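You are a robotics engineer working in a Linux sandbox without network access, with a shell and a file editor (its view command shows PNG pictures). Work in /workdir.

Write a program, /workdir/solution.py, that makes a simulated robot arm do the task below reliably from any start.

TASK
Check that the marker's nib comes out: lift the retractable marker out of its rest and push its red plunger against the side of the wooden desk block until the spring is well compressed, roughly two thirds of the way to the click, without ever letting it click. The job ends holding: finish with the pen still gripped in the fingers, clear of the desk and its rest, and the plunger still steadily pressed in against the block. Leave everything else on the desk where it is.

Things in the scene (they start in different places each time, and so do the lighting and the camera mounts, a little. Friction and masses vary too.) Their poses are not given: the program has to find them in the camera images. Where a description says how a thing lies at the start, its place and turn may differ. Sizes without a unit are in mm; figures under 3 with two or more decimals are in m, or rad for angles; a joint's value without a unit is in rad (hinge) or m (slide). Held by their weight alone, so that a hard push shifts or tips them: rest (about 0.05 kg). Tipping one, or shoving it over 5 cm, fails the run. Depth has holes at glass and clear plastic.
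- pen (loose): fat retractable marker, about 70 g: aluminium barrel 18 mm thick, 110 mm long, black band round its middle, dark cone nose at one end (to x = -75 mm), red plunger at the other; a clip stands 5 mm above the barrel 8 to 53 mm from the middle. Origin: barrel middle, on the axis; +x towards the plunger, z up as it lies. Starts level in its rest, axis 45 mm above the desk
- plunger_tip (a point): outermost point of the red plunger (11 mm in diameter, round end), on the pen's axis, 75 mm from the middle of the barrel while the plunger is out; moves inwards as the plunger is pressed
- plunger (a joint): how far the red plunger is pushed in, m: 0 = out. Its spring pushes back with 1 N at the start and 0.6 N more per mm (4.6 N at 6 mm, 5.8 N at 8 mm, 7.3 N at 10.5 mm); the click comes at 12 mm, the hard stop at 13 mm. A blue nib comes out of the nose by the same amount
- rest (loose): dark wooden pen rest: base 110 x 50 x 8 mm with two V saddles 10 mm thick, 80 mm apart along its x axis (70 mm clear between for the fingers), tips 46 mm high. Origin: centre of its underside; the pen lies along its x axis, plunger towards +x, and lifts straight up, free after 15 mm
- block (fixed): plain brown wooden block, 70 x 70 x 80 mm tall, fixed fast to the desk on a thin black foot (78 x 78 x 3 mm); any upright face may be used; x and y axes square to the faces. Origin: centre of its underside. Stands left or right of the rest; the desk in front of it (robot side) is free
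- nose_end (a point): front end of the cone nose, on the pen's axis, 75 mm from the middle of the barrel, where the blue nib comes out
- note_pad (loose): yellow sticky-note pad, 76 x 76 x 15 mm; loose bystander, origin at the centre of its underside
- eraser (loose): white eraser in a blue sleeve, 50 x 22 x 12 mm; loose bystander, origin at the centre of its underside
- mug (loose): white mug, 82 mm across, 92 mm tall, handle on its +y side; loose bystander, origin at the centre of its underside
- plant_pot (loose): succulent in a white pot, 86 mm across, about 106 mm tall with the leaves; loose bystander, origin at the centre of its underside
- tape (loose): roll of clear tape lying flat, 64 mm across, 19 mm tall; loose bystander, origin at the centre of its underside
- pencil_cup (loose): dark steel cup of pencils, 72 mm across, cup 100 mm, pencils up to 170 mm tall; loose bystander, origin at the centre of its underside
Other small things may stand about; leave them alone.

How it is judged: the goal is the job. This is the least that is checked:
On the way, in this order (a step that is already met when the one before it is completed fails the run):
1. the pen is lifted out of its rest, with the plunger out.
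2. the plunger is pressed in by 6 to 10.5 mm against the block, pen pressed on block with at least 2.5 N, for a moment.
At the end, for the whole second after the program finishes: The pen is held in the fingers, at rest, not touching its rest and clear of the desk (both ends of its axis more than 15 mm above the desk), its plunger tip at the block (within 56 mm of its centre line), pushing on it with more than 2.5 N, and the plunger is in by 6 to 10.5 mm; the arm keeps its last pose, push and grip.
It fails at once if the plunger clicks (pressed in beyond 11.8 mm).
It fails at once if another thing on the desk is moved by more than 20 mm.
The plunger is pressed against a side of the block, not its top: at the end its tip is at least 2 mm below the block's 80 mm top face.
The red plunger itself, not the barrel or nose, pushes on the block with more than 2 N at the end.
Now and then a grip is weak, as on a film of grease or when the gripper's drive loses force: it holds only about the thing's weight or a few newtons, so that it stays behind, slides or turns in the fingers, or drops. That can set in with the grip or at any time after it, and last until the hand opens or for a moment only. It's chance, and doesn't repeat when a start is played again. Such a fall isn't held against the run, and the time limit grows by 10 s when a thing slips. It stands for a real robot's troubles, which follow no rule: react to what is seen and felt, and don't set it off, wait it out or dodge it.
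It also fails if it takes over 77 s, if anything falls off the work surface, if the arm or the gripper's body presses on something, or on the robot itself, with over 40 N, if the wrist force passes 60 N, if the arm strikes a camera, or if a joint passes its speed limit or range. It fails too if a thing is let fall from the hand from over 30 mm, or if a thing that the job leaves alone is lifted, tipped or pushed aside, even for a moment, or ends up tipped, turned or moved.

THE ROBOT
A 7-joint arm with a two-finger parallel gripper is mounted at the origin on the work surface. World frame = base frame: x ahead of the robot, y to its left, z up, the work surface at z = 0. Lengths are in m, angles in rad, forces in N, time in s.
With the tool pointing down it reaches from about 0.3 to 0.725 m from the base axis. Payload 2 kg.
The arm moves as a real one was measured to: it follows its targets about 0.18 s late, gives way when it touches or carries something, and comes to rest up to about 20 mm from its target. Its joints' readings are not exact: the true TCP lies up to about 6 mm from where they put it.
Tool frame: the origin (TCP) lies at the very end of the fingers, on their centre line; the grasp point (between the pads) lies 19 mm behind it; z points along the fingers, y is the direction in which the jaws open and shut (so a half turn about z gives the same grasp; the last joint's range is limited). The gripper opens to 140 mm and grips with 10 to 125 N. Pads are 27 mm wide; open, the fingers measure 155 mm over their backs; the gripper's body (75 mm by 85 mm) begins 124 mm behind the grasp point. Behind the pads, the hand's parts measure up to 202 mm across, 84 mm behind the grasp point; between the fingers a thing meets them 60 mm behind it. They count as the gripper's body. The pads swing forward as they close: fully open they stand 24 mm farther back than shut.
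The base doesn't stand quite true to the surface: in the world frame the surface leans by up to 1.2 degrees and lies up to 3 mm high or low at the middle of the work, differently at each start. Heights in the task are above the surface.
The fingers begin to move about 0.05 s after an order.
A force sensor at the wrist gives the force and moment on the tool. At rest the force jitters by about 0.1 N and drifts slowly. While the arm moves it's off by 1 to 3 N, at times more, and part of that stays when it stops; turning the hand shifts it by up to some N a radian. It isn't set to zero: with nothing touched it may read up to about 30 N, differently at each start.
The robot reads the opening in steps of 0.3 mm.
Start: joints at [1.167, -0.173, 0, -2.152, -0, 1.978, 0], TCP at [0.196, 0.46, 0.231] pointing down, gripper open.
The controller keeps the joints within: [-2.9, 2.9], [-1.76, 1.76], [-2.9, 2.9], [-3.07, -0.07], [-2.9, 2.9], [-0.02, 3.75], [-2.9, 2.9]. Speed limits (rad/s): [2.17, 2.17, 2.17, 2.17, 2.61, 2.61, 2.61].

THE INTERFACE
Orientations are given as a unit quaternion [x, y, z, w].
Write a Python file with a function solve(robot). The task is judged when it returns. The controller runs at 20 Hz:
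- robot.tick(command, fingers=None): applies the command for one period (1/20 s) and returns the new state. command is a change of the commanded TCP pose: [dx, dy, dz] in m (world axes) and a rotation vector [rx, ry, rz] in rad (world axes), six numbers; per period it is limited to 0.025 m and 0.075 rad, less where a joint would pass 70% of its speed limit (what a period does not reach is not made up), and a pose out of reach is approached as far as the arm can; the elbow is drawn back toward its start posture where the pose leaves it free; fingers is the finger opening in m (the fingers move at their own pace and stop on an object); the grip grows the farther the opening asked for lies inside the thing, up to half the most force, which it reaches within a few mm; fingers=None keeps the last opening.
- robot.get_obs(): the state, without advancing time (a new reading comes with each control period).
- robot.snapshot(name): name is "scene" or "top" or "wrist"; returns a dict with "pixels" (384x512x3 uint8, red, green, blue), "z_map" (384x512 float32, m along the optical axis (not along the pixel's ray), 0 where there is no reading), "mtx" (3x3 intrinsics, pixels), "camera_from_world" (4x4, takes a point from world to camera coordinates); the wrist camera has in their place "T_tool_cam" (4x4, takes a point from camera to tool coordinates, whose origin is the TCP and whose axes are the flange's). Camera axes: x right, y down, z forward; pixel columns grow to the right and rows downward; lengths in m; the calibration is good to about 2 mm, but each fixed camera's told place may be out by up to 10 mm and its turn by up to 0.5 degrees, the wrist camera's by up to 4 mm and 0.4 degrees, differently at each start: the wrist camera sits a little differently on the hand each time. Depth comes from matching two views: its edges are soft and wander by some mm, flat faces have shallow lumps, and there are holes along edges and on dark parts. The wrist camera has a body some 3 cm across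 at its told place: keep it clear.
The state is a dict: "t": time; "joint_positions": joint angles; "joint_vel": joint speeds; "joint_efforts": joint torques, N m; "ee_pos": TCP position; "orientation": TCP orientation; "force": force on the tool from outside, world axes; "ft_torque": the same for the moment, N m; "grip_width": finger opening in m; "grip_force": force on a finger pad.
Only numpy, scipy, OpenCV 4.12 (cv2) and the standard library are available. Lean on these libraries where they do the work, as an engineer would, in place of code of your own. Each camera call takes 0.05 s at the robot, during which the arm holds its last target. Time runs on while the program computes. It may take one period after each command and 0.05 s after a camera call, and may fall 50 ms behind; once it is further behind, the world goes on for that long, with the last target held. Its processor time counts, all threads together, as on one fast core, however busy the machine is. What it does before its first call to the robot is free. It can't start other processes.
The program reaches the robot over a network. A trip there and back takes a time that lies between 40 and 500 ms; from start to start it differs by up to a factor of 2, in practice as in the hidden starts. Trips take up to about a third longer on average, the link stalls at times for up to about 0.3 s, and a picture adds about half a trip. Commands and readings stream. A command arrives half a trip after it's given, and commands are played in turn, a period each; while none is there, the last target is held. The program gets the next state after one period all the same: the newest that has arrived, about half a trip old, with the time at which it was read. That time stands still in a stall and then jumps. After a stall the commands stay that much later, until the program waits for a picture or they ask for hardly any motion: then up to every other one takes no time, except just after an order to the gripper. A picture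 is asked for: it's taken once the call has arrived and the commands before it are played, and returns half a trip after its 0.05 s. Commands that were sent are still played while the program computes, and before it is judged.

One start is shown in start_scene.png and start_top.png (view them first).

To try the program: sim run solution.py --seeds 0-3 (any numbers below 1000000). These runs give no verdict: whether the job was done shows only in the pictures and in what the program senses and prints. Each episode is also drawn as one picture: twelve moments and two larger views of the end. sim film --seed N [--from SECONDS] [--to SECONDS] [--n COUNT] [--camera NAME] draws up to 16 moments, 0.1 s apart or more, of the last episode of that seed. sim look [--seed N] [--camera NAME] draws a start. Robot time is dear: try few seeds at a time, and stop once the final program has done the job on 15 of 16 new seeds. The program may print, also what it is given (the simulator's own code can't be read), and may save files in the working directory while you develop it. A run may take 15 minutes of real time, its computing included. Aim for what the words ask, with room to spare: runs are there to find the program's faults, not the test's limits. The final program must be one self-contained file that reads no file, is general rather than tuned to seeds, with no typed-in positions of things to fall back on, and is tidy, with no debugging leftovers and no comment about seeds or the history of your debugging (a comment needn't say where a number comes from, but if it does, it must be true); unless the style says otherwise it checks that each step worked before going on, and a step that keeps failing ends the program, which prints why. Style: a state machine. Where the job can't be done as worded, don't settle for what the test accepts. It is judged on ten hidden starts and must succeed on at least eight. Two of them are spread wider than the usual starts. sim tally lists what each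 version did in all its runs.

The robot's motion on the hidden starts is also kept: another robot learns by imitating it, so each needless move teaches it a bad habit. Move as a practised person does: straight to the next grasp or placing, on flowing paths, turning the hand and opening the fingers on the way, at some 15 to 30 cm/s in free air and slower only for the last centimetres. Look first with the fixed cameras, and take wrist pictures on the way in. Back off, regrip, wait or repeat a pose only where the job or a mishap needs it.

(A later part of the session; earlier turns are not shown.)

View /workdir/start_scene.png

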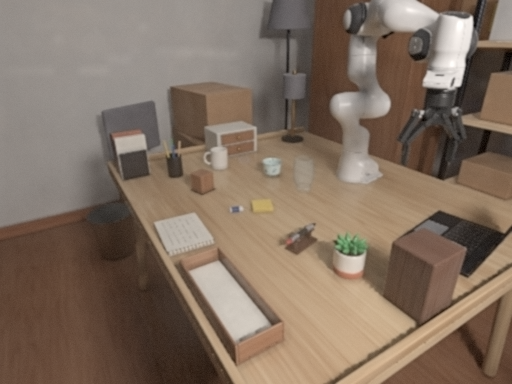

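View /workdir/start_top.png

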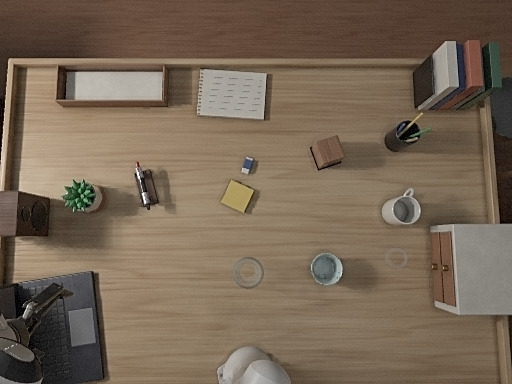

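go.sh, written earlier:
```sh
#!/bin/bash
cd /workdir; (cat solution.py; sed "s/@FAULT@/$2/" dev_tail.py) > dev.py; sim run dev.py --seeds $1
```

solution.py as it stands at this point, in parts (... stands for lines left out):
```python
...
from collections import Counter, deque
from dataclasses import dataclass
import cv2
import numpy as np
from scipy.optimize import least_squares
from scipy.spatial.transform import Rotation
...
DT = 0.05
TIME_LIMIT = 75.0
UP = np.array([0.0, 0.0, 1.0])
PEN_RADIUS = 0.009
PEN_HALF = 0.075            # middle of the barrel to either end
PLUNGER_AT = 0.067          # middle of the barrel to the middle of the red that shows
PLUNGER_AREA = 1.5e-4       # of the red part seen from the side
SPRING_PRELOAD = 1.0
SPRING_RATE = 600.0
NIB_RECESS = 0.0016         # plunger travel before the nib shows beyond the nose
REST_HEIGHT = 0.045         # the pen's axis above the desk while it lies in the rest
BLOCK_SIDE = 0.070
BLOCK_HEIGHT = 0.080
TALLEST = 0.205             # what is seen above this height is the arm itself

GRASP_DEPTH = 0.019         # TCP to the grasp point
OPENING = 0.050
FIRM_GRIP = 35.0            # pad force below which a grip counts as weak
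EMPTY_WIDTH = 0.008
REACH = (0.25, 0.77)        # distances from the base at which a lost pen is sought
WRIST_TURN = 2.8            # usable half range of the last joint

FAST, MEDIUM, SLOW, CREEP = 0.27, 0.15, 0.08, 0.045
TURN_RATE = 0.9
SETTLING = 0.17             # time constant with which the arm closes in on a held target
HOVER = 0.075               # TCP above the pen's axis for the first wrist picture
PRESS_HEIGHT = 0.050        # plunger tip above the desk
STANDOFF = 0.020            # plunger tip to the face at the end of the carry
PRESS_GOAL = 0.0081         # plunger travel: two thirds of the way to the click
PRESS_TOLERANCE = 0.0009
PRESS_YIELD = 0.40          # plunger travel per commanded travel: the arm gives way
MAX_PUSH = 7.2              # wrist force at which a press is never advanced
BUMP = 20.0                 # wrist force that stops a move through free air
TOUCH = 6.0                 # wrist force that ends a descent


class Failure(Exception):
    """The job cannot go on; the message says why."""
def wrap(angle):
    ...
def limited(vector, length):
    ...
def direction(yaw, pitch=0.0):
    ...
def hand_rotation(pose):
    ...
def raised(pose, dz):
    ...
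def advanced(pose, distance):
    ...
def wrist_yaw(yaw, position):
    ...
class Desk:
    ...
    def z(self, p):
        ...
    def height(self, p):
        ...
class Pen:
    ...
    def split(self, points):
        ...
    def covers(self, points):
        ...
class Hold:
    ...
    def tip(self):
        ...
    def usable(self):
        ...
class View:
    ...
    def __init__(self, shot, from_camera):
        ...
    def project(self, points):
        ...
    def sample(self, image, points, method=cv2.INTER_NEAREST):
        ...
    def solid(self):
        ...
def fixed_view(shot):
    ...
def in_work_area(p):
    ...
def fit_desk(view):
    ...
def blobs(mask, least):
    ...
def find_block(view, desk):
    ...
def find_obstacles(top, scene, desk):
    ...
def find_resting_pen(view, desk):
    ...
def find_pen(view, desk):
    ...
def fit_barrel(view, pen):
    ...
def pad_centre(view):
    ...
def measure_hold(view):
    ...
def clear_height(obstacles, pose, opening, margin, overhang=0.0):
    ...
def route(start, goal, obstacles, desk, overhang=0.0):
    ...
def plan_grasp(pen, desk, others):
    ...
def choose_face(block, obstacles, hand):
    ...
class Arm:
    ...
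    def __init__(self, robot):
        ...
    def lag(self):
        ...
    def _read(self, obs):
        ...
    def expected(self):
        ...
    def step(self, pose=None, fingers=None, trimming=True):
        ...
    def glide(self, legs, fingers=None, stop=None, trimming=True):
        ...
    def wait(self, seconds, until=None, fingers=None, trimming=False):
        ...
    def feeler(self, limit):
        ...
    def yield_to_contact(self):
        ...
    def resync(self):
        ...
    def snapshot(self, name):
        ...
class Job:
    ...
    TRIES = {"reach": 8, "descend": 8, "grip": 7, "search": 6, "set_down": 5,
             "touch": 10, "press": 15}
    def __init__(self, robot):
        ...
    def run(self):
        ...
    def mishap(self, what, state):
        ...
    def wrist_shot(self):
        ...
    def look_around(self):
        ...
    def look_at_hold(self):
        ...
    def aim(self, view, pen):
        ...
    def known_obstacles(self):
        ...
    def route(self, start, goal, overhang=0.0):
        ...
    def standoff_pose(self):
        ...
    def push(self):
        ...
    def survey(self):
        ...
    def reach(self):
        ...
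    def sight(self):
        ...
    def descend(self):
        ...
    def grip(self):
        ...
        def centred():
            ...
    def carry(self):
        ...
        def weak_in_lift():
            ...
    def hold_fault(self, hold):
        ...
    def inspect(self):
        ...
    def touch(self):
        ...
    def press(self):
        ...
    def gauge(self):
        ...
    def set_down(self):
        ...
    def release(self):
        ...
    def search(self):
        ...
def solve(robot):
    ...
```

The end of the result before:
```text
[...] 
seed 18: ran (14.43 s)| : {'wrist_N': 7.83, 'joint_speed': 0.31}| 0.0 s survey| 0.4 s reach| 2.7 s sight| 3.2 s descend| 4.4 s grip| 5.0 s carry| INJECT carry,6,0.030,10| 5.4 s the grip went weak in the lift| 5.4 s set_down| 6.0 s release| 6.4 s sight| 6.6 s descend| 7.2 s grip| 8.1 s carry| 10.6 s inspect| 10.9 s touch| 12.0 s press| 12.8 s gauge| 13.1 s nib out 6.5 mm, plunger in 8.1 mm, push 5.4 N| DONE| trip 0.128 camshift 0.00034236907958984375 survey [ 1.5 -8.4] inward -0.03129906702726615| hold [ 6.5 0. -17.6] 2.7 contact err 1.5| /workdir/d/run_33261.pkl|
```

```bash
cd /workdir; . f.sh; ./go.sh 19-19 carry,1,0.0195,20,g | f; sed -n '/^# -.* planning/,$p' solution.py; awk 'length>100{print FNR": "length}' solution.py
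```

```text
seed 19: ran (19.19 s)| : {'wrist_N': 5.29, 'joint_speed': 0.29}| 0.0 s survey| 0.5 s reach| 2.8 s sight| 3.1 s descend| 4.3 s grip| 4.9 s carry| INJECT carry,1,0.0195,20,g| 6.2 s the pen is no longer in the fingers| 6.2 s search| 9.3 s reach| 11.1 s sight| 11.3 s descend| 12.5 s grip| 13.2 s carry| 15.3 s inspect| 15.8 s touch| 17.0 s press| 17.6 s gauge| 17.8 s nib out 6.0 mm, plunger in 7.6 mm, push 5.1 N| DONE| trip 0.122 camshift 0.0029002372175455093 survey [ -4.3 -12.4] inward -0.3415436187418823| hold [ 0.5 0. -14.3] 2.6 contact err 0.1| /workdir/d/run_25413.pkl|

# ------------------------------------------------------------------ planning

def clear_height(obstacles, pose, opening, margin, overhang=0.0):
    """Height above the desk at which the TCP lets the hand just graze the obstacles.

    overhang is how far a carried pen reaches out from the TCP.
    """
    offset = obstacles[:, :2] - pose[:2]
    along = abs(offset @ direction(pose[3])[:2]) - margin
    across = abs(offset @ direction(pose[3] + np.pi / 2)[:2]) - margin
    # Half length, half width and height above the TCP of tips, pads, links, body and pen.
    parts = [(0.014, opening / 2 + 0.009, 0.0), (0.014, opening / 2 + 0.014, 0.020),
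             (0.020, opening / 2 + 0.045, 0.060), (0.085, 0.070, 0.140), (overhang, PEN_RADIUS, 0.0)]
    return max(obstacles[(along < length) & (across < width), 2].max(initial=0.0) - above
               for length, width, above in parts)


def route(start, goal, obstacles, desk, overhang=0.0):
    """Poses from start to goal: straight seen from above, arched over what is in the way."""
    line = np.linspace(start, goal, 21)
    opening = 2 * PEN_RADIUS if overhang else OPENING
    z = np.array([desk.z(pose) + clear_height(obstacles, pose, opening, 0.02, overhang) + 0.025
                  for pose in line])
    z[[0, -1]] = np.maximum(z[[0, -1]], [start[2], goal[2]])
    corners = [0]
    while corners[-1] < len(z) - 1:
        i = corners[-1]
        corners.append(i + 1 + int(np.argmax((z[i + 1:] - z[i]) / np.arange(1, len(z) - i))))
    line[:, 2] = z
    return [*line[corners], goal]


def plan_grasp(pen, desk, others):
    """Hand pose and opening as near the pen's middle as the points around allow, or None."""
    yaw = wrist_yaw(np.arctan2(pen.axis[1], pen.axis[0]), pen.middle)
    pitch = np.arcsin(pen.axis[2])
    pitch = np.clip(pitch, -0.5, 0.5) if abs(pitch) > 0.08 else 0.0
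    options = []
    for opening in (OPENING, 0.032):
        for shift in np.arange(-0.060, 0.061, 0.006):
            point = pen.middle + shift * pen.axis
            pose = np.r_[point, yaw, pitch]
            lowest = desk.z(point) + clear_height(others, pose, opening, 0.003) + 0.001
            depth = min(GRASP_DEPTH, point[2] - lowest)
            pose[:3] += hand_rotation(pose).apply(depth * UP)
            cost = 20 * max(0.0, 0.005 - depth) + abs(shift) + 0.5 * (OPENING - opening)
            if depth > 0.001:
                options.append((cost, pose, opening))
    return min(options, key=lambda option: option[0])[1:] if options else None


def choose_face(block, obstacles, hand):
    """Middle (x, y) and inward yaw of the face with the best access from the robot's side."""
    centre, yaw = block
    others = obstacles[np.linalg.norm(obstacles[:, :2] - centre, axis=1) > 0.06]
    options = []
    for inward in wrap(yaw + np.arange(4) * np.pi / 2):
        face = centre - BLOCK_SIDE / 2 * direction(inward)[:2]
        poses = [advanced(np.r_[face, 0, inward, 0], -PEN_HALF - gap) for gap in (0, 0.04)]
        tallest = max(clear_height(others, pose, 2 * PEN_RADIUS, 0.012, PEN_HALF) for pose in poses)
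        askew = abs(wrap(inward - np.arctan2(centre[1], centre[0]) / 2))
        cost = (30 * max(0.0, tallest - 0.020) + 10 * tallest + 1.5 * max(0.0, askew - 0.8)
                + np.linalg.norm(poses[0][:2] - hand[:2]) + 0.1 * abs(inward - hand[3]))
        options.append((cost, face, inward))
    return min(options, key=lambda option: option[0])[1:]


# -------------------------------------------------------------------- motion

class Arm:
    """Streams hand poses, and trims away the offset at which the arm follows them."""

    def __init__(self, robot):
        self.robot = robot
        self.obs = robot.get_obs()
        heading = Rotation.from_quat(self.obs["orientation"]).apply([1, 0, 0])
        self.pose = np.r_[self.position, np.arctan2(heading[1], heading[0]), 0.0]
        self.sent_position = self.position.copy()
        self.sent_rotation = Rotation.from_quat(self.obs["orientation"])
        self.sent = deque([(self.time, *self.sent_position)], maxlen=40)
        self.readings = deque([self.obs], maxlen=4)
        self.clock = self.time
        self.trim = np.zeros(3)
        self.trips = []
        self.stale = 0

    time = property(lambda self: self.obs["t"])
    position = property(lambda self: np.asarray(self.obs["ee_pos"]))
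    force = property(lambda self: np.asarray(self.obs["force"]))
    empty = property(lambda self: self.obs["grip_width"] < EMPTY_WIDTH)
    weak = property(lambda self: self.obs["grip_force"] < FIRM_GRIP)
    trip = property(lambda self: float(np.median(self.trips)))

    @property
    def lag(self):
        """Time from giving a command to reading its effect."""
        return 0.22 + self.trip

    def _read(self, obs):
        self.stale = 0 if obs["t"] > self.time else self.stale + 1
        self.obs = obs
        if not self.stale:
            self.readings.append(obs)
        if self.time > TIME_LIMIT:
            raise Failure("out of time")

    def expected(self):
        """Position and velocity that the commands given should show in the newest reading."""
        log = np.array(self.sent)
        times = self.time - self.lag + np.linspace(-0.1, 0.1, 5)
        track = np.array([np.interp(times, log[:, 0], log[:, i]) for i in (1, 2, 3)])
        return track.mean(axis=1), (track[:, -1] - track[:, 0]) / 0.2

    def step(self, pose=None, fingers=None, trimming=True):
        if pose is not None:
            self.pose = np.array(pose)
        shift = limited(self.pose[:3] + self.trim - self.sent_position, 0.018)
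        turn = limited((hand_rotation(self.pose) * self.sent_rotation.inv()).as_rotvec(), 0.06)
        self.sent_position = self.sent_position + shift
        self.sent_rotation = Rotation.from_rotvec(turn) * self.sent_rotation
        self.clock = max(self.clock + DT, self.time)
        self.sent.append((self.clock, *self.sent_position))
        self._read(self.robot.tick(np.r_[shift, turn], fingers))
        if trimming and not self.stale:
            expected, velocity = self.expected()
            error = expected - self.position - self.trim
            # An error along the motion is mostly one of timing.
            error -= velocity * (error @ velocity) / (velocity @ velocity + 0.02 ** 2)
            gain = 0.18 / (1 + velocity[:2] @ velocity[:2] / 0.08 ** 2)
            self.trim = np.clip(self.trim + gain * error, -0.02, 0.02)

    def glide(self, legs, fingers=None, stop=None, trimming=True):
        """Flow through (pose, speed) legs with rounded corners; False if stop() cut it short."""
        poses = np.array([self.pose] + [pose for pose, _ in legs])
        change = np.diff(poses, axis=0)
        durations = np.maximum(np.linalg.norm(change[:, :3], axis=1) / [v for _, v in legs],
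                               abs(change[:, 3:]).max(axis=1) / TURN_RATE)
        knots = np.r_[0, np.cumsum(durations + 1e-6)]
        window = np.hanning(10)[1:-1]
        times = np.arange(2 - len(window), np.ceil(knots[-1] / DT) + len(window)) * DT
        path = [np.convolve(np.interp(times, knots, column), window / window.sum(), "valid")
                for column in poses.T]
        for pose in np.transpose(path):
            self.step(pose, fingers, trimming)
            if stop and stop():
                return False
        return True

    def wait(self, seconds, until=None, fingers=None, trimming=False):
        """Hold the pose for at most so long; True as soon as until() holds."""
        for _ in range(round(seconds / DT)):
            if until and until():
                return True
            self.step(None, fingers, trimming)
        return bool(until and until())

    def feeler(self, limit):
        """A test for the wrist force having changed by more than limit from now."""
        start = np.mean([obs["force"] for obs in self.readings], axis=0)
        return lambda: np.linalg.norm(self.force - start) > limit

    def yield_to_contact(self):
        """Give up the rest of a move that has met something."""
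        self.step(np.r_[self.position, self.pose[3:]], trimming=False)

    def resync(self):
        """Count commands afresh from where the arm is, if it could not follow them."""
        rotation = Rotation.from_quat(self.obs["orientation"])
        if np.linalg.norm(self.position - self.pose[:3]) > 0.035 \
                or (rotation * self.sent_rotation.inv()).magnitude() > 0.15:
            self.sent_position, self.sent_rotation = self.position.copy(), rotation
            self.sent = deque([(self.time, *self.sent_position)], maxlen=40)
            self.trim = np.zeros(3)

    def snapshot(self, name):
        """A picture, and the tool's pose (4x4) at the moment it was taken."""
        before = self.obs
        shot = self.robot.snapshot(name)
        self._read(self.robot.get_obs())
        self.clock = self.time - DT
        self.sent.append((self.clock, *self.sent_position))
        elapsed = max(self.time - before["t"], DT)
        self.trips.append(max(0.04, (elapsed - DT) / 1.5))
        # The picture is older than the newest reading, and the arm was still settling.
        age = min(DT + self.trip / 2, elapsed)
        share = np.expm1(age / SETTLING) / np.expm1(elapsed / SETTLING)
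        turns = Rotation.from_quat([self.obs["orientation"], before["orientation"]])
        tool = np.eye(4)
        tool[:3, :3] = turns.mean([1 - share, share]).as_matrix()
        tool[:3, 3] = self.position + share * (before["ee_pos"] - self.position)
        return shot, tool


# ------------------------------------------------------------- state machine

class Job:
    """Each state is a method that does one step, checks it and returns the next state."""

    TRIES = {"reach": 8, "descend": 8, "grip": 7, "search": 6, "set_down": 5,
             "touch": 10, "press": 15}

    def __init__(self, robot):
        self.arm = Arm(robot)
        self.desk = self.obstacles = self.block = self.pen = None
        self.surveyed_pen = None    # the pen as the top camera placed it, until it is gripped
        self.survey_shift = np.zeros(2)
        self.camera_shift = None
        self.grasp, self.opening = None, OPENING
        self.face = self.inward = self.hold = self.drop_off = self.tare = None
        self.travel = self.travel_at = None     # plunger travel, and where the TCP was then
        self.slips = 0
        self.trouble = "none"

    def run(self):
        visits = Counter()
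        state = self.survey
        while state:
            name = state.__name__
            visits[name] += 1
            if visits[name] > self.TRIES.get(name, np.inf):
                raise Failure(f"step '{name}' keeps failing (last trouble: {self.trouble})")
            print(f"{self.arm.time:5.1f} s  {name}")
            state = state()

    def mishap(self, what, state):
        self.trouble = what
        print(f"{self.arm.time:5.1f} s    {what}")
        return state

    # Looking

    def wrist_shot(self):
        """A wrist picture, the camera's pose in the tool and the tool's pose in the world."""
        shot, tool = self.arm.snapshot("wrist")
        mount = np.array(shot["T_tool_cam"])
        if self.camera_shift is None:
            self.camera_shift = pad_centre(View(shot, mount))
        mount[1, 3] -= self.camera_shift
        return shot, mount, tool

    def look_around(self):
        """A wrist view in world coordinates, with the hand itself blanked out."""
        shot, mount, tool = self.wrist_shot()
        p = View(shot, mount).points
        hand = (abs(p[..., 0]) < 0.035) & (abs(p[..., 1]) < 0.11) & (
            (p[..., 2] < -0.055) | (abs(p[..., 0]) < 0.019) & (p[..., 2] < 0.003)
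            & (abs(abs(p[..., 1]) - self.arm.obs["grip_width"] / 2 - 0.006) < 0.010))
        view = View(shot, tool @ mount)
        hand = cv2.dilate((hand & view.valid).astype(np.uint8), np.ones((7, 7), np.uint8))
        view.valid &= hand == 0
        return view

    def look_at_hold(self):
        shot, mount, tool = self.wrist_shot()
        return measure_hold(View(shot, mount)), tool[:3, 3]

    def aim(self, view, pen):
        """Take the pen's place and the desk's level from a wrist view, and plan the grasp."""
        p = view.points[::2, ::2][view.solid()[::2, ::2]].astype(float)
        p = p[np.linalg.norm(p[:, :2] - pen.middle[:2], axis=1) < 0.13]
        seen = fit_desk(view)
        self.desk.coef[2] += seen.z(pen.middle) - self.desk.z(pen.middle)
        others = np.c_[p[:, :2], seen.height(p)][~pen.covers(p)]
        self.pen = pen
        if self.surveyed_pen:
            shift = (pen.middle - self.surveyed_pen.middle)[:2]
            if np.linalg.norm(shift) < 0.035:
                self.survey_shift = shift
        # The fingers hide part of the view; the survey fills in the tall things there.
        tall = self.known_obstacles()
        tall = tall[tall[:, 2] > max(0.06, seen.height(pen.middle))]
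        return plan_grasp(pen, self.desk, np.vstack([others[others[:, 2] > 0.006], tall]))

    def known_obstacles(self):
        return self.obstacles + np.r_[self.survey_shift, 0]

    def route(self, start, goal, overhang=0.0):
        return route(start, goal, self.known_obstacles(), self.desk, overhang)

    def standoff_pose(self):
        """The hand pose that holds the pen level, its tip a little way before the face."""
        tip = np.r_[self.face + self.survey_shift, 0.0]
        tip[2] = self.desk.z(tip) + PRESS_HEIGHT
        pose = np.r_[tip, self.inward, -self.hold.pitch if abs(self.hold.pitch) > 0.1 else 0.0]
        pose[:3] -= hand_rotation(pose).apply(self.hold.tip)
        return advanced(pose, -STANDOFF)

    def push(self):
        """Force with which the pen is pressed on the face."""
        return (self.tare - self.arm.force) @ direction(self.inward)

    # States

    def survey(self):
        for _ in range(3):
            top = fixed_view(self.arm.snapshot("top")[0])
            self.desk = fit_desk(top)
            self.pen = find_resting_pen(top, self.desk) or find_pen(top, self.desk)
            self.block = find_block(top, self.desk)
            if self.pen and self.block:
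                break
        else:
            raise Failure(f"the top camera does not show the {'block' if self.pen else 'pen'}")
        obstacles = find_obstacles(top, fixed_view(self.arm.snapshot("scene")[0]), self.desk)
        points = np.c_[obstacles[:, :2], obstacles[:, 2] + self.desk.z(obstacles)]
        self.obstacles = obstacles[~self.pen.covers(points)]
        self.surveyed_pen = self.pen
        return self.reach

    def reach(self):
        """Go above the pen, turning the hand and setting the fingers on the way."""
        arm, pen = self.arm, self.pen
        yaw = wrist_yaw(np.arctan2(pen.axis[1], pen.axis[0]), pen.middle)
        hover = np.r_[pen.middle + HOVER * UP, yaw, 0.0]
        hover[2] = max(hover[2], self.desk.z(hover) + 0.02
                       + clear_height(self.known_obstacles(), hover, OPENING, 0.02))
        way = self.route(arm.pose, raised(hover, 0.03 if arm.pose[2] > hover[2] + 0.03 else 0.0))
        if not arm.glide([(pose, FAST) for pose in way] + [(hover, MEDIUM)], OPENING,
                         arm.feeler(BUMP)):
            arm.yield_to_contact()
            raise Failure("the hand met something on its way to the pen")
        arm.wait(0.6, lambda: abs(arm.obs["grip_width"] - OPENING) < 0.002)
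        return self.sight

    def sight(self):
        """Find the pen in the wrist camera and plan the grasp."""
        view = self.look_around()
        self.arm.resync()
        pen = find_pen(view, self.desk)
        if not pen:
            return self.mishap("the pen is not under the hand", self.search)
        plan = self.aim(view, pen)
        if not plan:
            return self.mishap("there is no room for the fingers beside the pen", self.search)
        self.grasp, self.opening = plan
        return self.descend if np.linalg.norm((self.grasp - self.arm.pose)[:2]) < 0.09 \
            and abs(self.grasp[3] - self.arm.pose[3]) < 0.5 else self.reach

    def descend(self):
        """Bring the open fingers down around the pen."""
        arm = self.arm
        above = raised(self.grasp, max(0.0, self.pen.middle[2] + 0.025 - self.grasp[2]))
        offset = self.grasp - arm.pose
        astride = abs(offset[:3] @ direction(self.grasp[3] + np.pi / 2)) < 0.014 \
            and abs(offset[3]) < 0.3
        crowded = clear_height(self.known_obstacles(), self.grasp, self.opening, 0.02) \
            > self.desk.height(above)
        if arm.pose[2] < above[2]:
            legs = [] if astride else [(raised(arm.pose, above[2] - arm.pose[2]), SLOW), (above, SLOW)]
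        elif crowded:
            legs = [(raised(above, arm.pose[2] - above[2]), SLOW)]
        else:
            legs = [(above, MEDIUM)]
        legs.append((self.grasp, CREEP if crowded else SLOW))
        if not arm.glide(legs, self.opening, arm.feeler(TOUCH)):
            arm.yield_to_contact()
            if arm.position[2] > self.pen.middle[2] - 0.002:
                return self.mishap("the fingers met something beside the pen", self.search)
        return self.grip

    def grip(self):
        """Centre the fingers on a last picture, and close them."""
        arm = self.arm
        touched = arm.feeler(TOUCH / 2)
        pen = fit_barrel(self.look_around(), self.pen)
        if not pen:
            return self.mishap("the pen is not between the fingers", self.search)
        side = direction(self.grasp[3] + np.pi / 2)
        change = pen.middle - self.pen.middle
        self.grasp[:3] += side * (change @ side) + UP * change[2]
        self.pen = pen
        highest = max(self.grasp[2] + 0.002, pen.middle[2] - 0.010)

        def centred():
            return abs((self.grasp[:3] - arm.position) @ side) < 0.003 and \
                (arm.position[2] < highest or touched())

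        if not centred():
            # Friction holds the joints against a small correction, so ask for it twice over.
            arm.trim += side * np.clip((self.grasp[:3] - arm.position) @ side, -0.004, 0.004)
            arm.step(self.grasp)
            arm.wait(1.2, centred, trimming=True)
        self.surveyed_pen = None
        arm.wait(0.5 + arm.lag, lambda: arm.empty or not arm.weak, fingers=0.0)
        self.drop_off = arm.pose.copy()
        if arm.empty:
            return self.mishap("the fingers closed on nothing", self.search)
        if arm.weak or arm.obs["grip_width"] > 0.030:
            return self.mishap("the grip is not firm", self.release)
        inward = hand_rotation(arm.pose).inv().apply(pen.middle - arm.position)
        self.hold, self.slips = Hold(inward * [1, 0, 1], 0.0, 0.0), 0
        return self.carry

    def carry(self):
        """Lift the pen straight out and bring it before the block, in one move."""
        arm = self.arm
        start = arm.pose.copy()
        self.face, self.inward = choose_face(self.block, self.obstacles, start)
        standoff = self.standoff_pose()
        lifted = raised(start, 0.02)
        if np.linalg.norm((standoff - start)[:2]) < 0.04 and abs(standoff[3] - start[3]) < 0.25:
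            way = []
        else:
            way = self.route(raised(start, 0.045), raised(advanced(standoff, -0.015), 0.025),
                             PEN_HALF + abs(self.hold.middle[0]))
        bumped = arm.feeler(BUMP)

        def weak_in_lift():
            return arm.weak and np.linalg.norm((arm.pose - start)[:2]) < 0.01

        arrived = arm.glide([(lifted, SLOW), *((pose, MEDIUM) for pose in way[:1]),
                             *((pose, FAST) for pose in way[1:]), (standoff, SLOW)],
                            stop=lambda: arm.empty or bumped() or weak_in_lift())
        if arm.empty:
            return self.mishap("the pen is no longer in the fingers", self.search)
        if not arrived and bumped():
            arm.yield_to_contact()
            raise Failure("the pen met something on its way to the block")
        if not arrived:
            return self.mishap("the grip went weak in the lift", self.set_down)
        self.drop_off = advanced(np.r_[standoff[:2], self.desk.z(standoff) + 0.004, self.inward, 0],
                                 -0.010)
        return self.inspect

    def hold_fault(self, hold):
        """The state that deals with a hold unfit for pressing, or None if it is fit."""
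        if self.arm.empty:
            return self.mishap("the pen is no longer in the fingers", self.search)
        if self.arm.weak:
            return self.mishap("the grip has gone weak", self.set_down)
        if not hold or not hold.usable:
            if hold:
                self.drop_off[4] = np.clip(-hold.pitch, -0.5, 0.5)      # to lay it down level
            return self.mishap("the pen lies badly in the fingers", self.set_down)
        return None

    def inspect(self):
        """See that the pen has come through the carry well held."""
        hold, _ = self.look_at_hold()
        fault = self.hold_fault(hold)
        if fault:
            return fault
        self.hold = hold
        standoff = self.standoff_pose()
        change = standoff - self.arm.pose
        if abs(change[2]) > 0.012 or abs(change[4]) > 0.05:
            self.arm.glide([(standoff, SLOW)])
        self.tare = None
        return self.touch

    def touch(self):
        """Advance until the spring is felt, slowly enough to stop well short of the click."""
        arm = self.arm
        ahead = direction(self.inward)
        contact = self.standoff_pose()[:3] @ ahead + STANDOFF
        limit = max(contact + 0.016, arm.position @ ahead + 0.005)
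        if limit > contact + 0.035:
            raise Failure("the plunger finds no face where the block was seen")
        stride = DT * 0.009 / arm.lag
        free = [arm.force]
        fresh_tare = self.tare is None
        while arm.position @ ahead < limit and not arm.weak:
            gap = contact - arm.position @ ahead
            if fresh_tare:
                if gap > 0.008:
                    free.append(arm.force)
                self.tare = np.median(free, axis=0)
            if self.push() > (1.8 if gap < 0.016 else 3.5):
                self.travel = (self.push() - SPRING_PRELOAD) / SPRING_RATE
                self.travel_at = arm.position
                return self.press
            arm.step(advanced(arm.pose, stride * (arm.stale < 2)), trimming=gap > 0.008)
        self.tare = np.median(free, axis=0) if self.tare is None else self.tare
        return self.gauge if arm.weak else self.mishap("the spring is not felt", self.gauge)

    def press(self):
        """Bring the plunger to its goal, following the hand's travel since it was last known."""
        arm = self.arm
        ahead = direction(self.inward)
        sense = 1.0 if self.travel < PRESS_GOAL else -1.0
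        for _ in range(round(2.5 / DT)):
            pending = (arm.sent_position - arm.expected()[0]) @ ahead
            to_go = sense * (PRESS_GOAL - self.travel - (arm.position - self.travel_at) @ ahead
                             - PRESS_YIELD * pending)
            if sense > 0 and self.push() > MAX_PUSH:
                to_go = 0.0
            if arm.weak or (to_go < 0.0003 and abs(pending) < 0.0005):
                break
            stride = np.clip(0.35 * to_go / PRESS_YIELD, 0.0, 0.001) * (arm.stale < 2)
            arm.step(advanced(arm.pose, sense * stride), trimming=False)
        return self.gauge

    def gauge(self):
        """Read the nib; finish if the press is right and steady."""
        arm = self.arm
        hold, self.travel_at = self.look_at_hold()
        fault = self.hold_fault(hold)
        if fault:
            return fault
        slid = self.hold.middle[0] - hold.middle[0] > 0.0012 \
            or abs(self.hold.tip[2] - hold.tip[2]) > 0.004
        self.hold, self.travel = hold, hold.nib + NIB_RECESS
        if slid:
            self.slips += 1
            if self.slips > 1:
                return self.mishap("the pen keeps sliding in the fingers", self.set_down)
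            self.mishap("the pen slid in the fingers", None)
        if not hold.nib:
            if self.push() > 5.0:
                raise Failure("the pen is pressed on something, but no nib is seen")
            return self.mishap("no nib is seen yet", self.touch)
        print(f"{arm.time:5.1f} s    nib out {1e3 * hold.nib:.1f} mm, plunger in "
              f"{1e3 * self.travel:.1f} mm, push {self.push():.1f} N")
        steady = not slid and abs((arm.position - self.travel_at) @ direction(self.inward)) < 0.0004
        if steady and abs(self.travel - PRESS_GOAL) < PRESS_TOLERANCE and self.push() > 3.0:
            return None
        self.trouble = "the press does not settle at its goal"
        return self.press

    def set_down(self):
        """Lower a badly held pen: back where it lay, or onto the free desk before the block."""
        arm = self.arm
        over = np.r_[self.drop_off[:2], arm.pose[2], self.drop_off[3:]]
        if np.linalg.norm((over - arm.pose)[:2]) > 0.025:
            arm.glide([(over, SLOW)])
        pressed = arm.force[2] + TOUCH
        if not arm.glide([(self.drop_off, SLOW)], stop=lambda: arm.force[2] > pressed):
            arm.yield_to_contact()
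        arm.wait(1.0, lambda: arm.position[2] < arm.pose[2] + 0.006 or arm.force[2] > pressed,
                 trimming=True)
        return self.release

    def release(self):
        """Open the fingers around the pen, to grip it afresh."""
        arm = self.arm
        arm.wait(1.0, lambda: arm.obs["grip_width"] > self.opening - 0.003, fingers=self.opening)
        return self.sight

    def search(self):
        """Find a lost pen: from above where the hand is, then with the arm out of the way."""
        arm = self.arm
        self.surveyed_pen = None
        lookout = np.r_[arm.position[:2], max(arm.pose[2], self.desk.z(arm.pose) + 0.12),
                        arm.pose[3], 0.0]
        azimuth = np.arctan2(lookout[1], lookout[0])
        azimuth += 0.7 if azimuth < 0.4 else -0.7
        aside = np.r_[0.40 * direction(azimuth) + 0.25 * UP, azimuth, 0.0]
        for pose, cameras in ((lookout, ("wrist", "top")), (aside, ("top", "wrist", "scene"))):
            arm.glide([(p, FAST) for p in self.route(arm.pose, pose)], self.opening)
            for camera in cameras:
                view = self.look_around() if camera == "wrist" else \
                    fixed_view(arm.snapshot(camera)[0])
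                pen = find_pen(view, fit_desk(view))
                if pen and camera == "top":
                    pen.middle[:2] += self.survey_shift
                if pen:
                    self.pen = pen
                    return self.reach
        raise Failure("the pen is nowhere to be seen")


def solve(robot):
    try:
        Job(robot).run()
        print("Done: the pen is held with its plunger pressed in against the block.")
    except Failure as failure:
        print(f"Stopped: {failure}.")
396: 101
732: 103
```

```bash
cd /workdir; python3 - <<'E'
s=open('solution.py').read()
def rep(a,b,n=1):
    global s
    assert s.count(a)==n,a
    s=s.replace(a,b)
rep('''        if arm.empty:
            return self.mishap("the pen is no longer in the fingers", self.search)
        if not arrived and''','''        if arm.empty and np.linalg.norm((arm.position - start[:3])[:2]) < 0.05:
            return self.mishap("the pen stayed behind", self.reach)
        if arm.empty:
            return self.mishap("the pen is no longer in the fingers", self.search)
        if not arrived and''')
rep("self.trim + gain * error, -0.02, 0.02)","self.trim + gain * error, -0.03, 0.03)")
rep("self.pose[:3]) > 0.035 \\","self.pose[:3]) > 0.03 \\")
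rep("MAX_PUSH = 7.2 ","MAX_PUSH = 7.5 ")
rep("arm.wait(0.5 + arm.lag, lambda: arm.empty or not arm.weak, fingers=0.0)","arm.wait(0.5 + arm.lag, lambda: arm.empty or not arm.weak or arm.jaws_stalled, fingers=0.0)")
rep('''    def _read(self, obs):''','''    @property
    def jaws_stalled(self):
        """The fingers have closed on something and move no more."""
        widths = [obs["grip_width"] for obs in self.readings]
        return max(widths) < WIDEST_GRIP and np.ptp(widths) < 0.0005

    def _read(self, obs):''')
rep('arm.obs["grip_width"] > 0.030:','arm.obs["grip_width"] > WIDEST_GRIP:')
rep("EMPTY_WIDTH = 0.008\n","EMPTY_WIDTH = 0.008\nWIDEST_GRIP = 0.027         # barrel and clip together, with some to spare\n")
rep('''        inward = hand_rotation(arm.pose).inv().apply(pen.middle - arm.position)
        self.hold, self.slips = Hold(inward *''','''        middle = hand_rotation(arm.pose).inv().apply(pen.middle - arm.position)
        self.hold, self.slips = Hold(middle *''')
rep("stop=None, trimming=True):","stop=None):")
rep("            self.step(pose, fingers, trimming)\n            if stop","            self.step(pose, fingers)\n            if stop")
a=s.index("    def wait(");b=s.index("    def feeler")
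s=s[:a]+'''    def wait(self, seconds, until, fingers=None, trimming=False):
        """Hold the pose until a test holds, for at most so long."""
        for _ in range(round(seconds / DT)):
            self.step(None, fingers, trimming)
            if until():
                return

'''+s[b:]
rep('''        arm.wait(0.6, lambda: abs(arm.obs["grip_width"] - OPENING) < 0.002)
''','''        if abs(arm.obs["grip_width"] - OPENING) > 0.002:
            arm.wait(0.6, lambda: abs(arm.obs["grip_width"] - OPENING) < 0.002)
''')
rep("0.140), (overhang, PEN_RADIUS, 0.0)]","0.140)]\n    if overhang:\n        parts.append((overhang, PEN_RADIUS, 0.0))")
rep('''        if arm.pose[2] < above[2]:
            legs = [] if astride else [(raised(arm.pose, above[2] - arm.pose[2]), SLOW), (above, SLOW)]
''','''        if arm.pose[2] < above[2] and astride:
            legs = []
        elif arm.pose[2] < above[2]:
            legs = [(raised(arm.pose, above[2] - arm.pose[2]), SLOW), (above, SLOW)]
''')
rep('''    def survey(self):
''','''    def survey(self):
        """Find pen, block and obstacles with the fixed cameras."""
''')
rep('''            self.mishap("the pen slid in the fingers", None)
''','''            self.note("the pen slid in the fingers")
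''')
rep('''    def mishap(self, what, state):
        self.trouble = what
        print(f"{self.arm.time:5.1f} s    {what}")
''','''    def note(self, what):
        print(f"{self.arm.time:5.1f} s    {what}")

    def mishap(self, what, state):
        self.trouble = what
        self.note(what)
''')
rep('''        print(f"{arm.time:5.1f} s    nib out {1e3 * hold.nib:.1f} mm, plunger in "
              f"{1e3 * self.travel:.1f} mm, push {self.push():.1f} N")''','''        self.note(f"nib out {1e3 * hold.nib:.1f} mm, plunger in {1e3 * self.travel:.1f} mm, "
                  f"push {self.push():.1f} N")''')
open('solution.py','w').write(s)
E
sed -i 's/grep -vE "drawn|printed/grep -vE "printed/' f.sh; . f.sh;  ./go.sh 19-19 carry,1,0.0195,20,g | f; sim run solution.py --seeds 100-107 | tee r1.txt | f
```

```text
seed 19: ran (19.19 s)| : {'wrist_N': 5.29, 'joint_speed': 0.29}| 0.0 s survey| 0.5 s reach| 2.8 s sight| 3.1 s descend| 4.3 s grip| 4.9 s carry| INJECT carry,1,0.0195,20,g| 6.2 s the pen is no longer in the fingers| 6.2 s search| 9.3 s reach| 11.1 s sight| 11.3 s descend| 12.5 s grip| 13.2 s carry| 15.3 s inspect| 15.8 s touch| 17.0 s press| 17.6 s gauge| 17.8 s nib out 6.0 mm, plunger in 7.6 mm, push 5.1 N| DONE| trip 0.122 camshift 0.0029002372175455093 survey [ -4.3 -12.4] inward -0.3415436187418823| hold [ 0.5 0. -14.3] 2.6 contact err 0.1| /workdir/d/run_25413.pkl

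seed 19 drawn, picture: /workdir/pics/film_42_19.png|

seed 100: ran (14.95 s, 0.05 s of it while the program computed)| : {'wrist_N': 5.95, 'joint_speed': 0.46}| 0.0 s survey| 0.3 s reach| 3.7 s sight| 4.0 s descend| 5.3 s grip| 5.8 s carry| 6.1 s the grip went weak in the lift| 6.1 s set_down| 6.7 s release| 7.0 s sight| 7.2 s descend| 7.6 s grip| 8.1 s carry| 10.6 s inspect| 10.8 s touch| 12.0 s press| 12.5 s gauge| 12.8 s the pen slid in the fingers| 12.8 s nib out 3.8 mm, plunger in 5.3 mm, push 4.3 N| 12.8 s press| 13.4 s gauge| 13.6 s nib out 6.0 mm, plunger in 7.6 mm, push 5.8 N| Done: the pen is held with its plunger pressed in against the block.

seed 101: ran (13.12 s)| : {'wrist_N': 6.98, 'joint_speed': 0.25}| 0.0 s survey| 0.5 s reach| 2.8 s sight| 3.1 s descend| 4.3 s grip| 5.0 s carry| 7.4 s inspect| 7.7 s touch| 9.5 s press| 10.4 s gauge| 10.9 s nib out 8.0 mm, plunger in 9.6 mm, push 6.5 N| 10.9 s press| 11.5 s gauge| 11.8 s nib out 6.2 mm, plunger in 7.9 mm, push 5.3 N| Done: the pen is held with its plunger pressed in against the block.

seed 102: ran (13.12 s)| : {'wrist_N': 5.75, 'joint_speed': 0.29}| 0.0 s survey| 0.3 s reach| 3.7 s sight| 3.9 s descend| 5.2 s grip| 5.9 s carry| 8.6 s inspect| 9.0 s touch| 10.5 s press| 11.6 s gauge| 11.7 s nib out 6.8 mm, plunger in 8.3 mm, push 5.6 N| Done: the pen is held with its plunger pressed in against the block.

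seed 103: ran (11.57 s, 0.05 s of it while the program computed)| : {'wrist_N': 5.79, 'joint_speed': 0.2}| 0.0 s survey| 0.3 s reach| 2.8 s sight| 3.2 s descend| 4.5 s grip| 5.0 s carry| 6.9 s inspect| 7.3 s touch| 8.4 s press| 9.3 s gauge| 9.4 s nib out 4.8 mm, plunger in 6.3 mm, push 4.9 N| 9.4 s press| 10.1 s gauge| 10.2 s nib out 6.2 mm, plunger in 7.9 mm, push 6.0 N| Done: the pen is held with its plunger pressed in against the block.

seed 104: ran (17.36 s)| : {'wrist_N': 5.61, 'joint_speed': 0.26}| 0.0 s survey| 0.4 s reach| 3.4 s sight| 3.7 s descend| 5.0 s grip| 5.6 s carry| 5.9 s the grip went weak in the lift| 5.9 s set_down| 6.4 s release| 6.8 s sight| 7.0 s descend| 7.4 s grip| 8.1 s carry| 8.3 s the grip went weak in the lift| 8.3 s set_down| 8.8 s release| 9.2 s sight| 9.4 s descend| 9.8 s grip| 10.4 s carry| 13.0 s inspect| 13.3 s touch| 14.8 s press| 15.7 s gauge| 16.0 s nib out 5.8 mm, plunger in 7.3 mm, push 5.7 N| Done: the pen is held with its plunger pressed in against the block.

seed 105: ran (13.74 s)| : {'wrist_N': 5.95, 'joint_speed': 0.35}| 0.0 s survey| 0.4 s reach| 4.0 s sight| 4.3 s descend| 5.5 s grip| 6.1 s carry| 9.4 s inspect| 9.7 s touch| 10.9 s press| 11.9 s gauge| 12.4 s nib out 6.8 mm, plunger in 8.3 mm, push 5.7 N| Done: the pen is held with its plunger pressed in against the block.

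seed 106: ran (12.07 s, 0.06 s of it while the program computed)| : {'wrist_N': 5.87, 'joint_speed': 0.38}| 0.0 s survey| 0.4 s reach| 3.1 s sight| 3.4 s descend| 4.7 s grip| 5.7 s carry| 8.4 s inspect| 8.6 s touch| 9.9 s press| 10.5 s gauge| 10.7 s nib out 6.2 mm, plunger in 7.9 mm, push 5.6 N| Done: the pen is held with its plunger pressed in against the block.

seed 107: ran (13.42 s, 0.05 s of it while the program computed)| : {'wrist_N': 5.88, 'joint_speed': 0.47}| 0.0 s survey| 0.4 s reach| 4.0 s sight| 4.5 s descend| 5.8 s grip| 6.4 s carry| 9.3 s inspect| 9.6 s touch| 10.9 s press| 11.8 s gauge| 12.1 s nib out 7.2 mm, plunger in 8.8 mm, push 5.9 N| Done: the pen is held with its plunger pressed in against the block.

seed 100 drawn, picture: /workdir/pics/film_50_100.png

seed 101 drawn, picture: /workdir/pics/film_50_101.png

seed 102 drawn, picture: /workdir/pics/film_50_102.png

seed 103 drawn, picture: /workdir/pics/film_50_103.png

seed 104 drawn, picture: /workdir/pics/film_50_104.png

seed 105 drawn, picture: /workdir/pics/film_50_105.png

seed 106 drawn, picture: /workdir/pics/film_50_106.png

seed 107 drawn, picture: /workdir/pics/film_50_107.png|
```

```bash
cd /workdir; cat > e.py <<'E'
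import cv2,numpy as np,sys,glob
I=[]
for s in range(int(sys.argv[1]),int(sys.argv[2])+1):
    f=sorted(glob.glob(f'pics/film_*_{s}.png'),key=lambda x:int(x.split('_')[1]))[-1];im=cv2.imread(f)
    w=im[675+60:675+390,200:400];t=im[675+60:675+390,640:1160]
    sc=np.vstack([cv2.resize(im[r*225+70:r*225+170,c*300+60:c*300+230],(280,165),interpolation=cv2.INTER_CUBIC) for r,c in((0,0),(2,3))])
    x=np.hstack([sc,w,t]).copy();cv2.putText(x,str(s),(5,20),0,.7,(0,255,0),2);I.append(x)
cv2.imwrite(sys.argv[3],np.vstack([np.hstack(I[i:i+2]) for i in range(0,len(I),2)]))
E
python3 e.py 100 107 m.png
python3 - <<'E'
s=open('solution.py').read()
def rep(a,b,n=1):
    global s
    assert s.count(a)==n,a
    s=s.replace(a,b)
rep("        self.stale = 0\n\n","        self.stale = 0              # periods for which no new reading has come\n        self.backlog = 0.0          # how late a stall of the link has left the commands\n\n")
rep("return 0.22 + self.trip","return 0.22 + self.trip + self.backlog")
rep("        self.obs = obs\n        if not","        self.backlog = max(self.backlog, (self.stale - 1) * DT)\n        self.obs = obs\n        if not")
rep("        self.clock = self.time - DT\n","        self.clock, self.backlog = self.time - DT, 0.0\n")
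rep("        stride = DT * 0.009 / arm.lag\n","")
rep("            arm.step(advanced(arm.pose, stride * (arm.stale < 2)), trimming=gap > 0.008)","            stride = DT * 0.009 / arm.lag * (arm.stale < 2)\n            arm.step(advanced(arm.pose, stride), trimming=gap > 0.008)")
rep("                self.travel = (self.push() - SPRING_PRELOAD) / SPRING_RATE\n","                self.travel = (self.push() - SPRING_PRELOAD) / SPRING_RATE\n")
open('solution.py','w').write(s)
E
```

View /workdir/m.png

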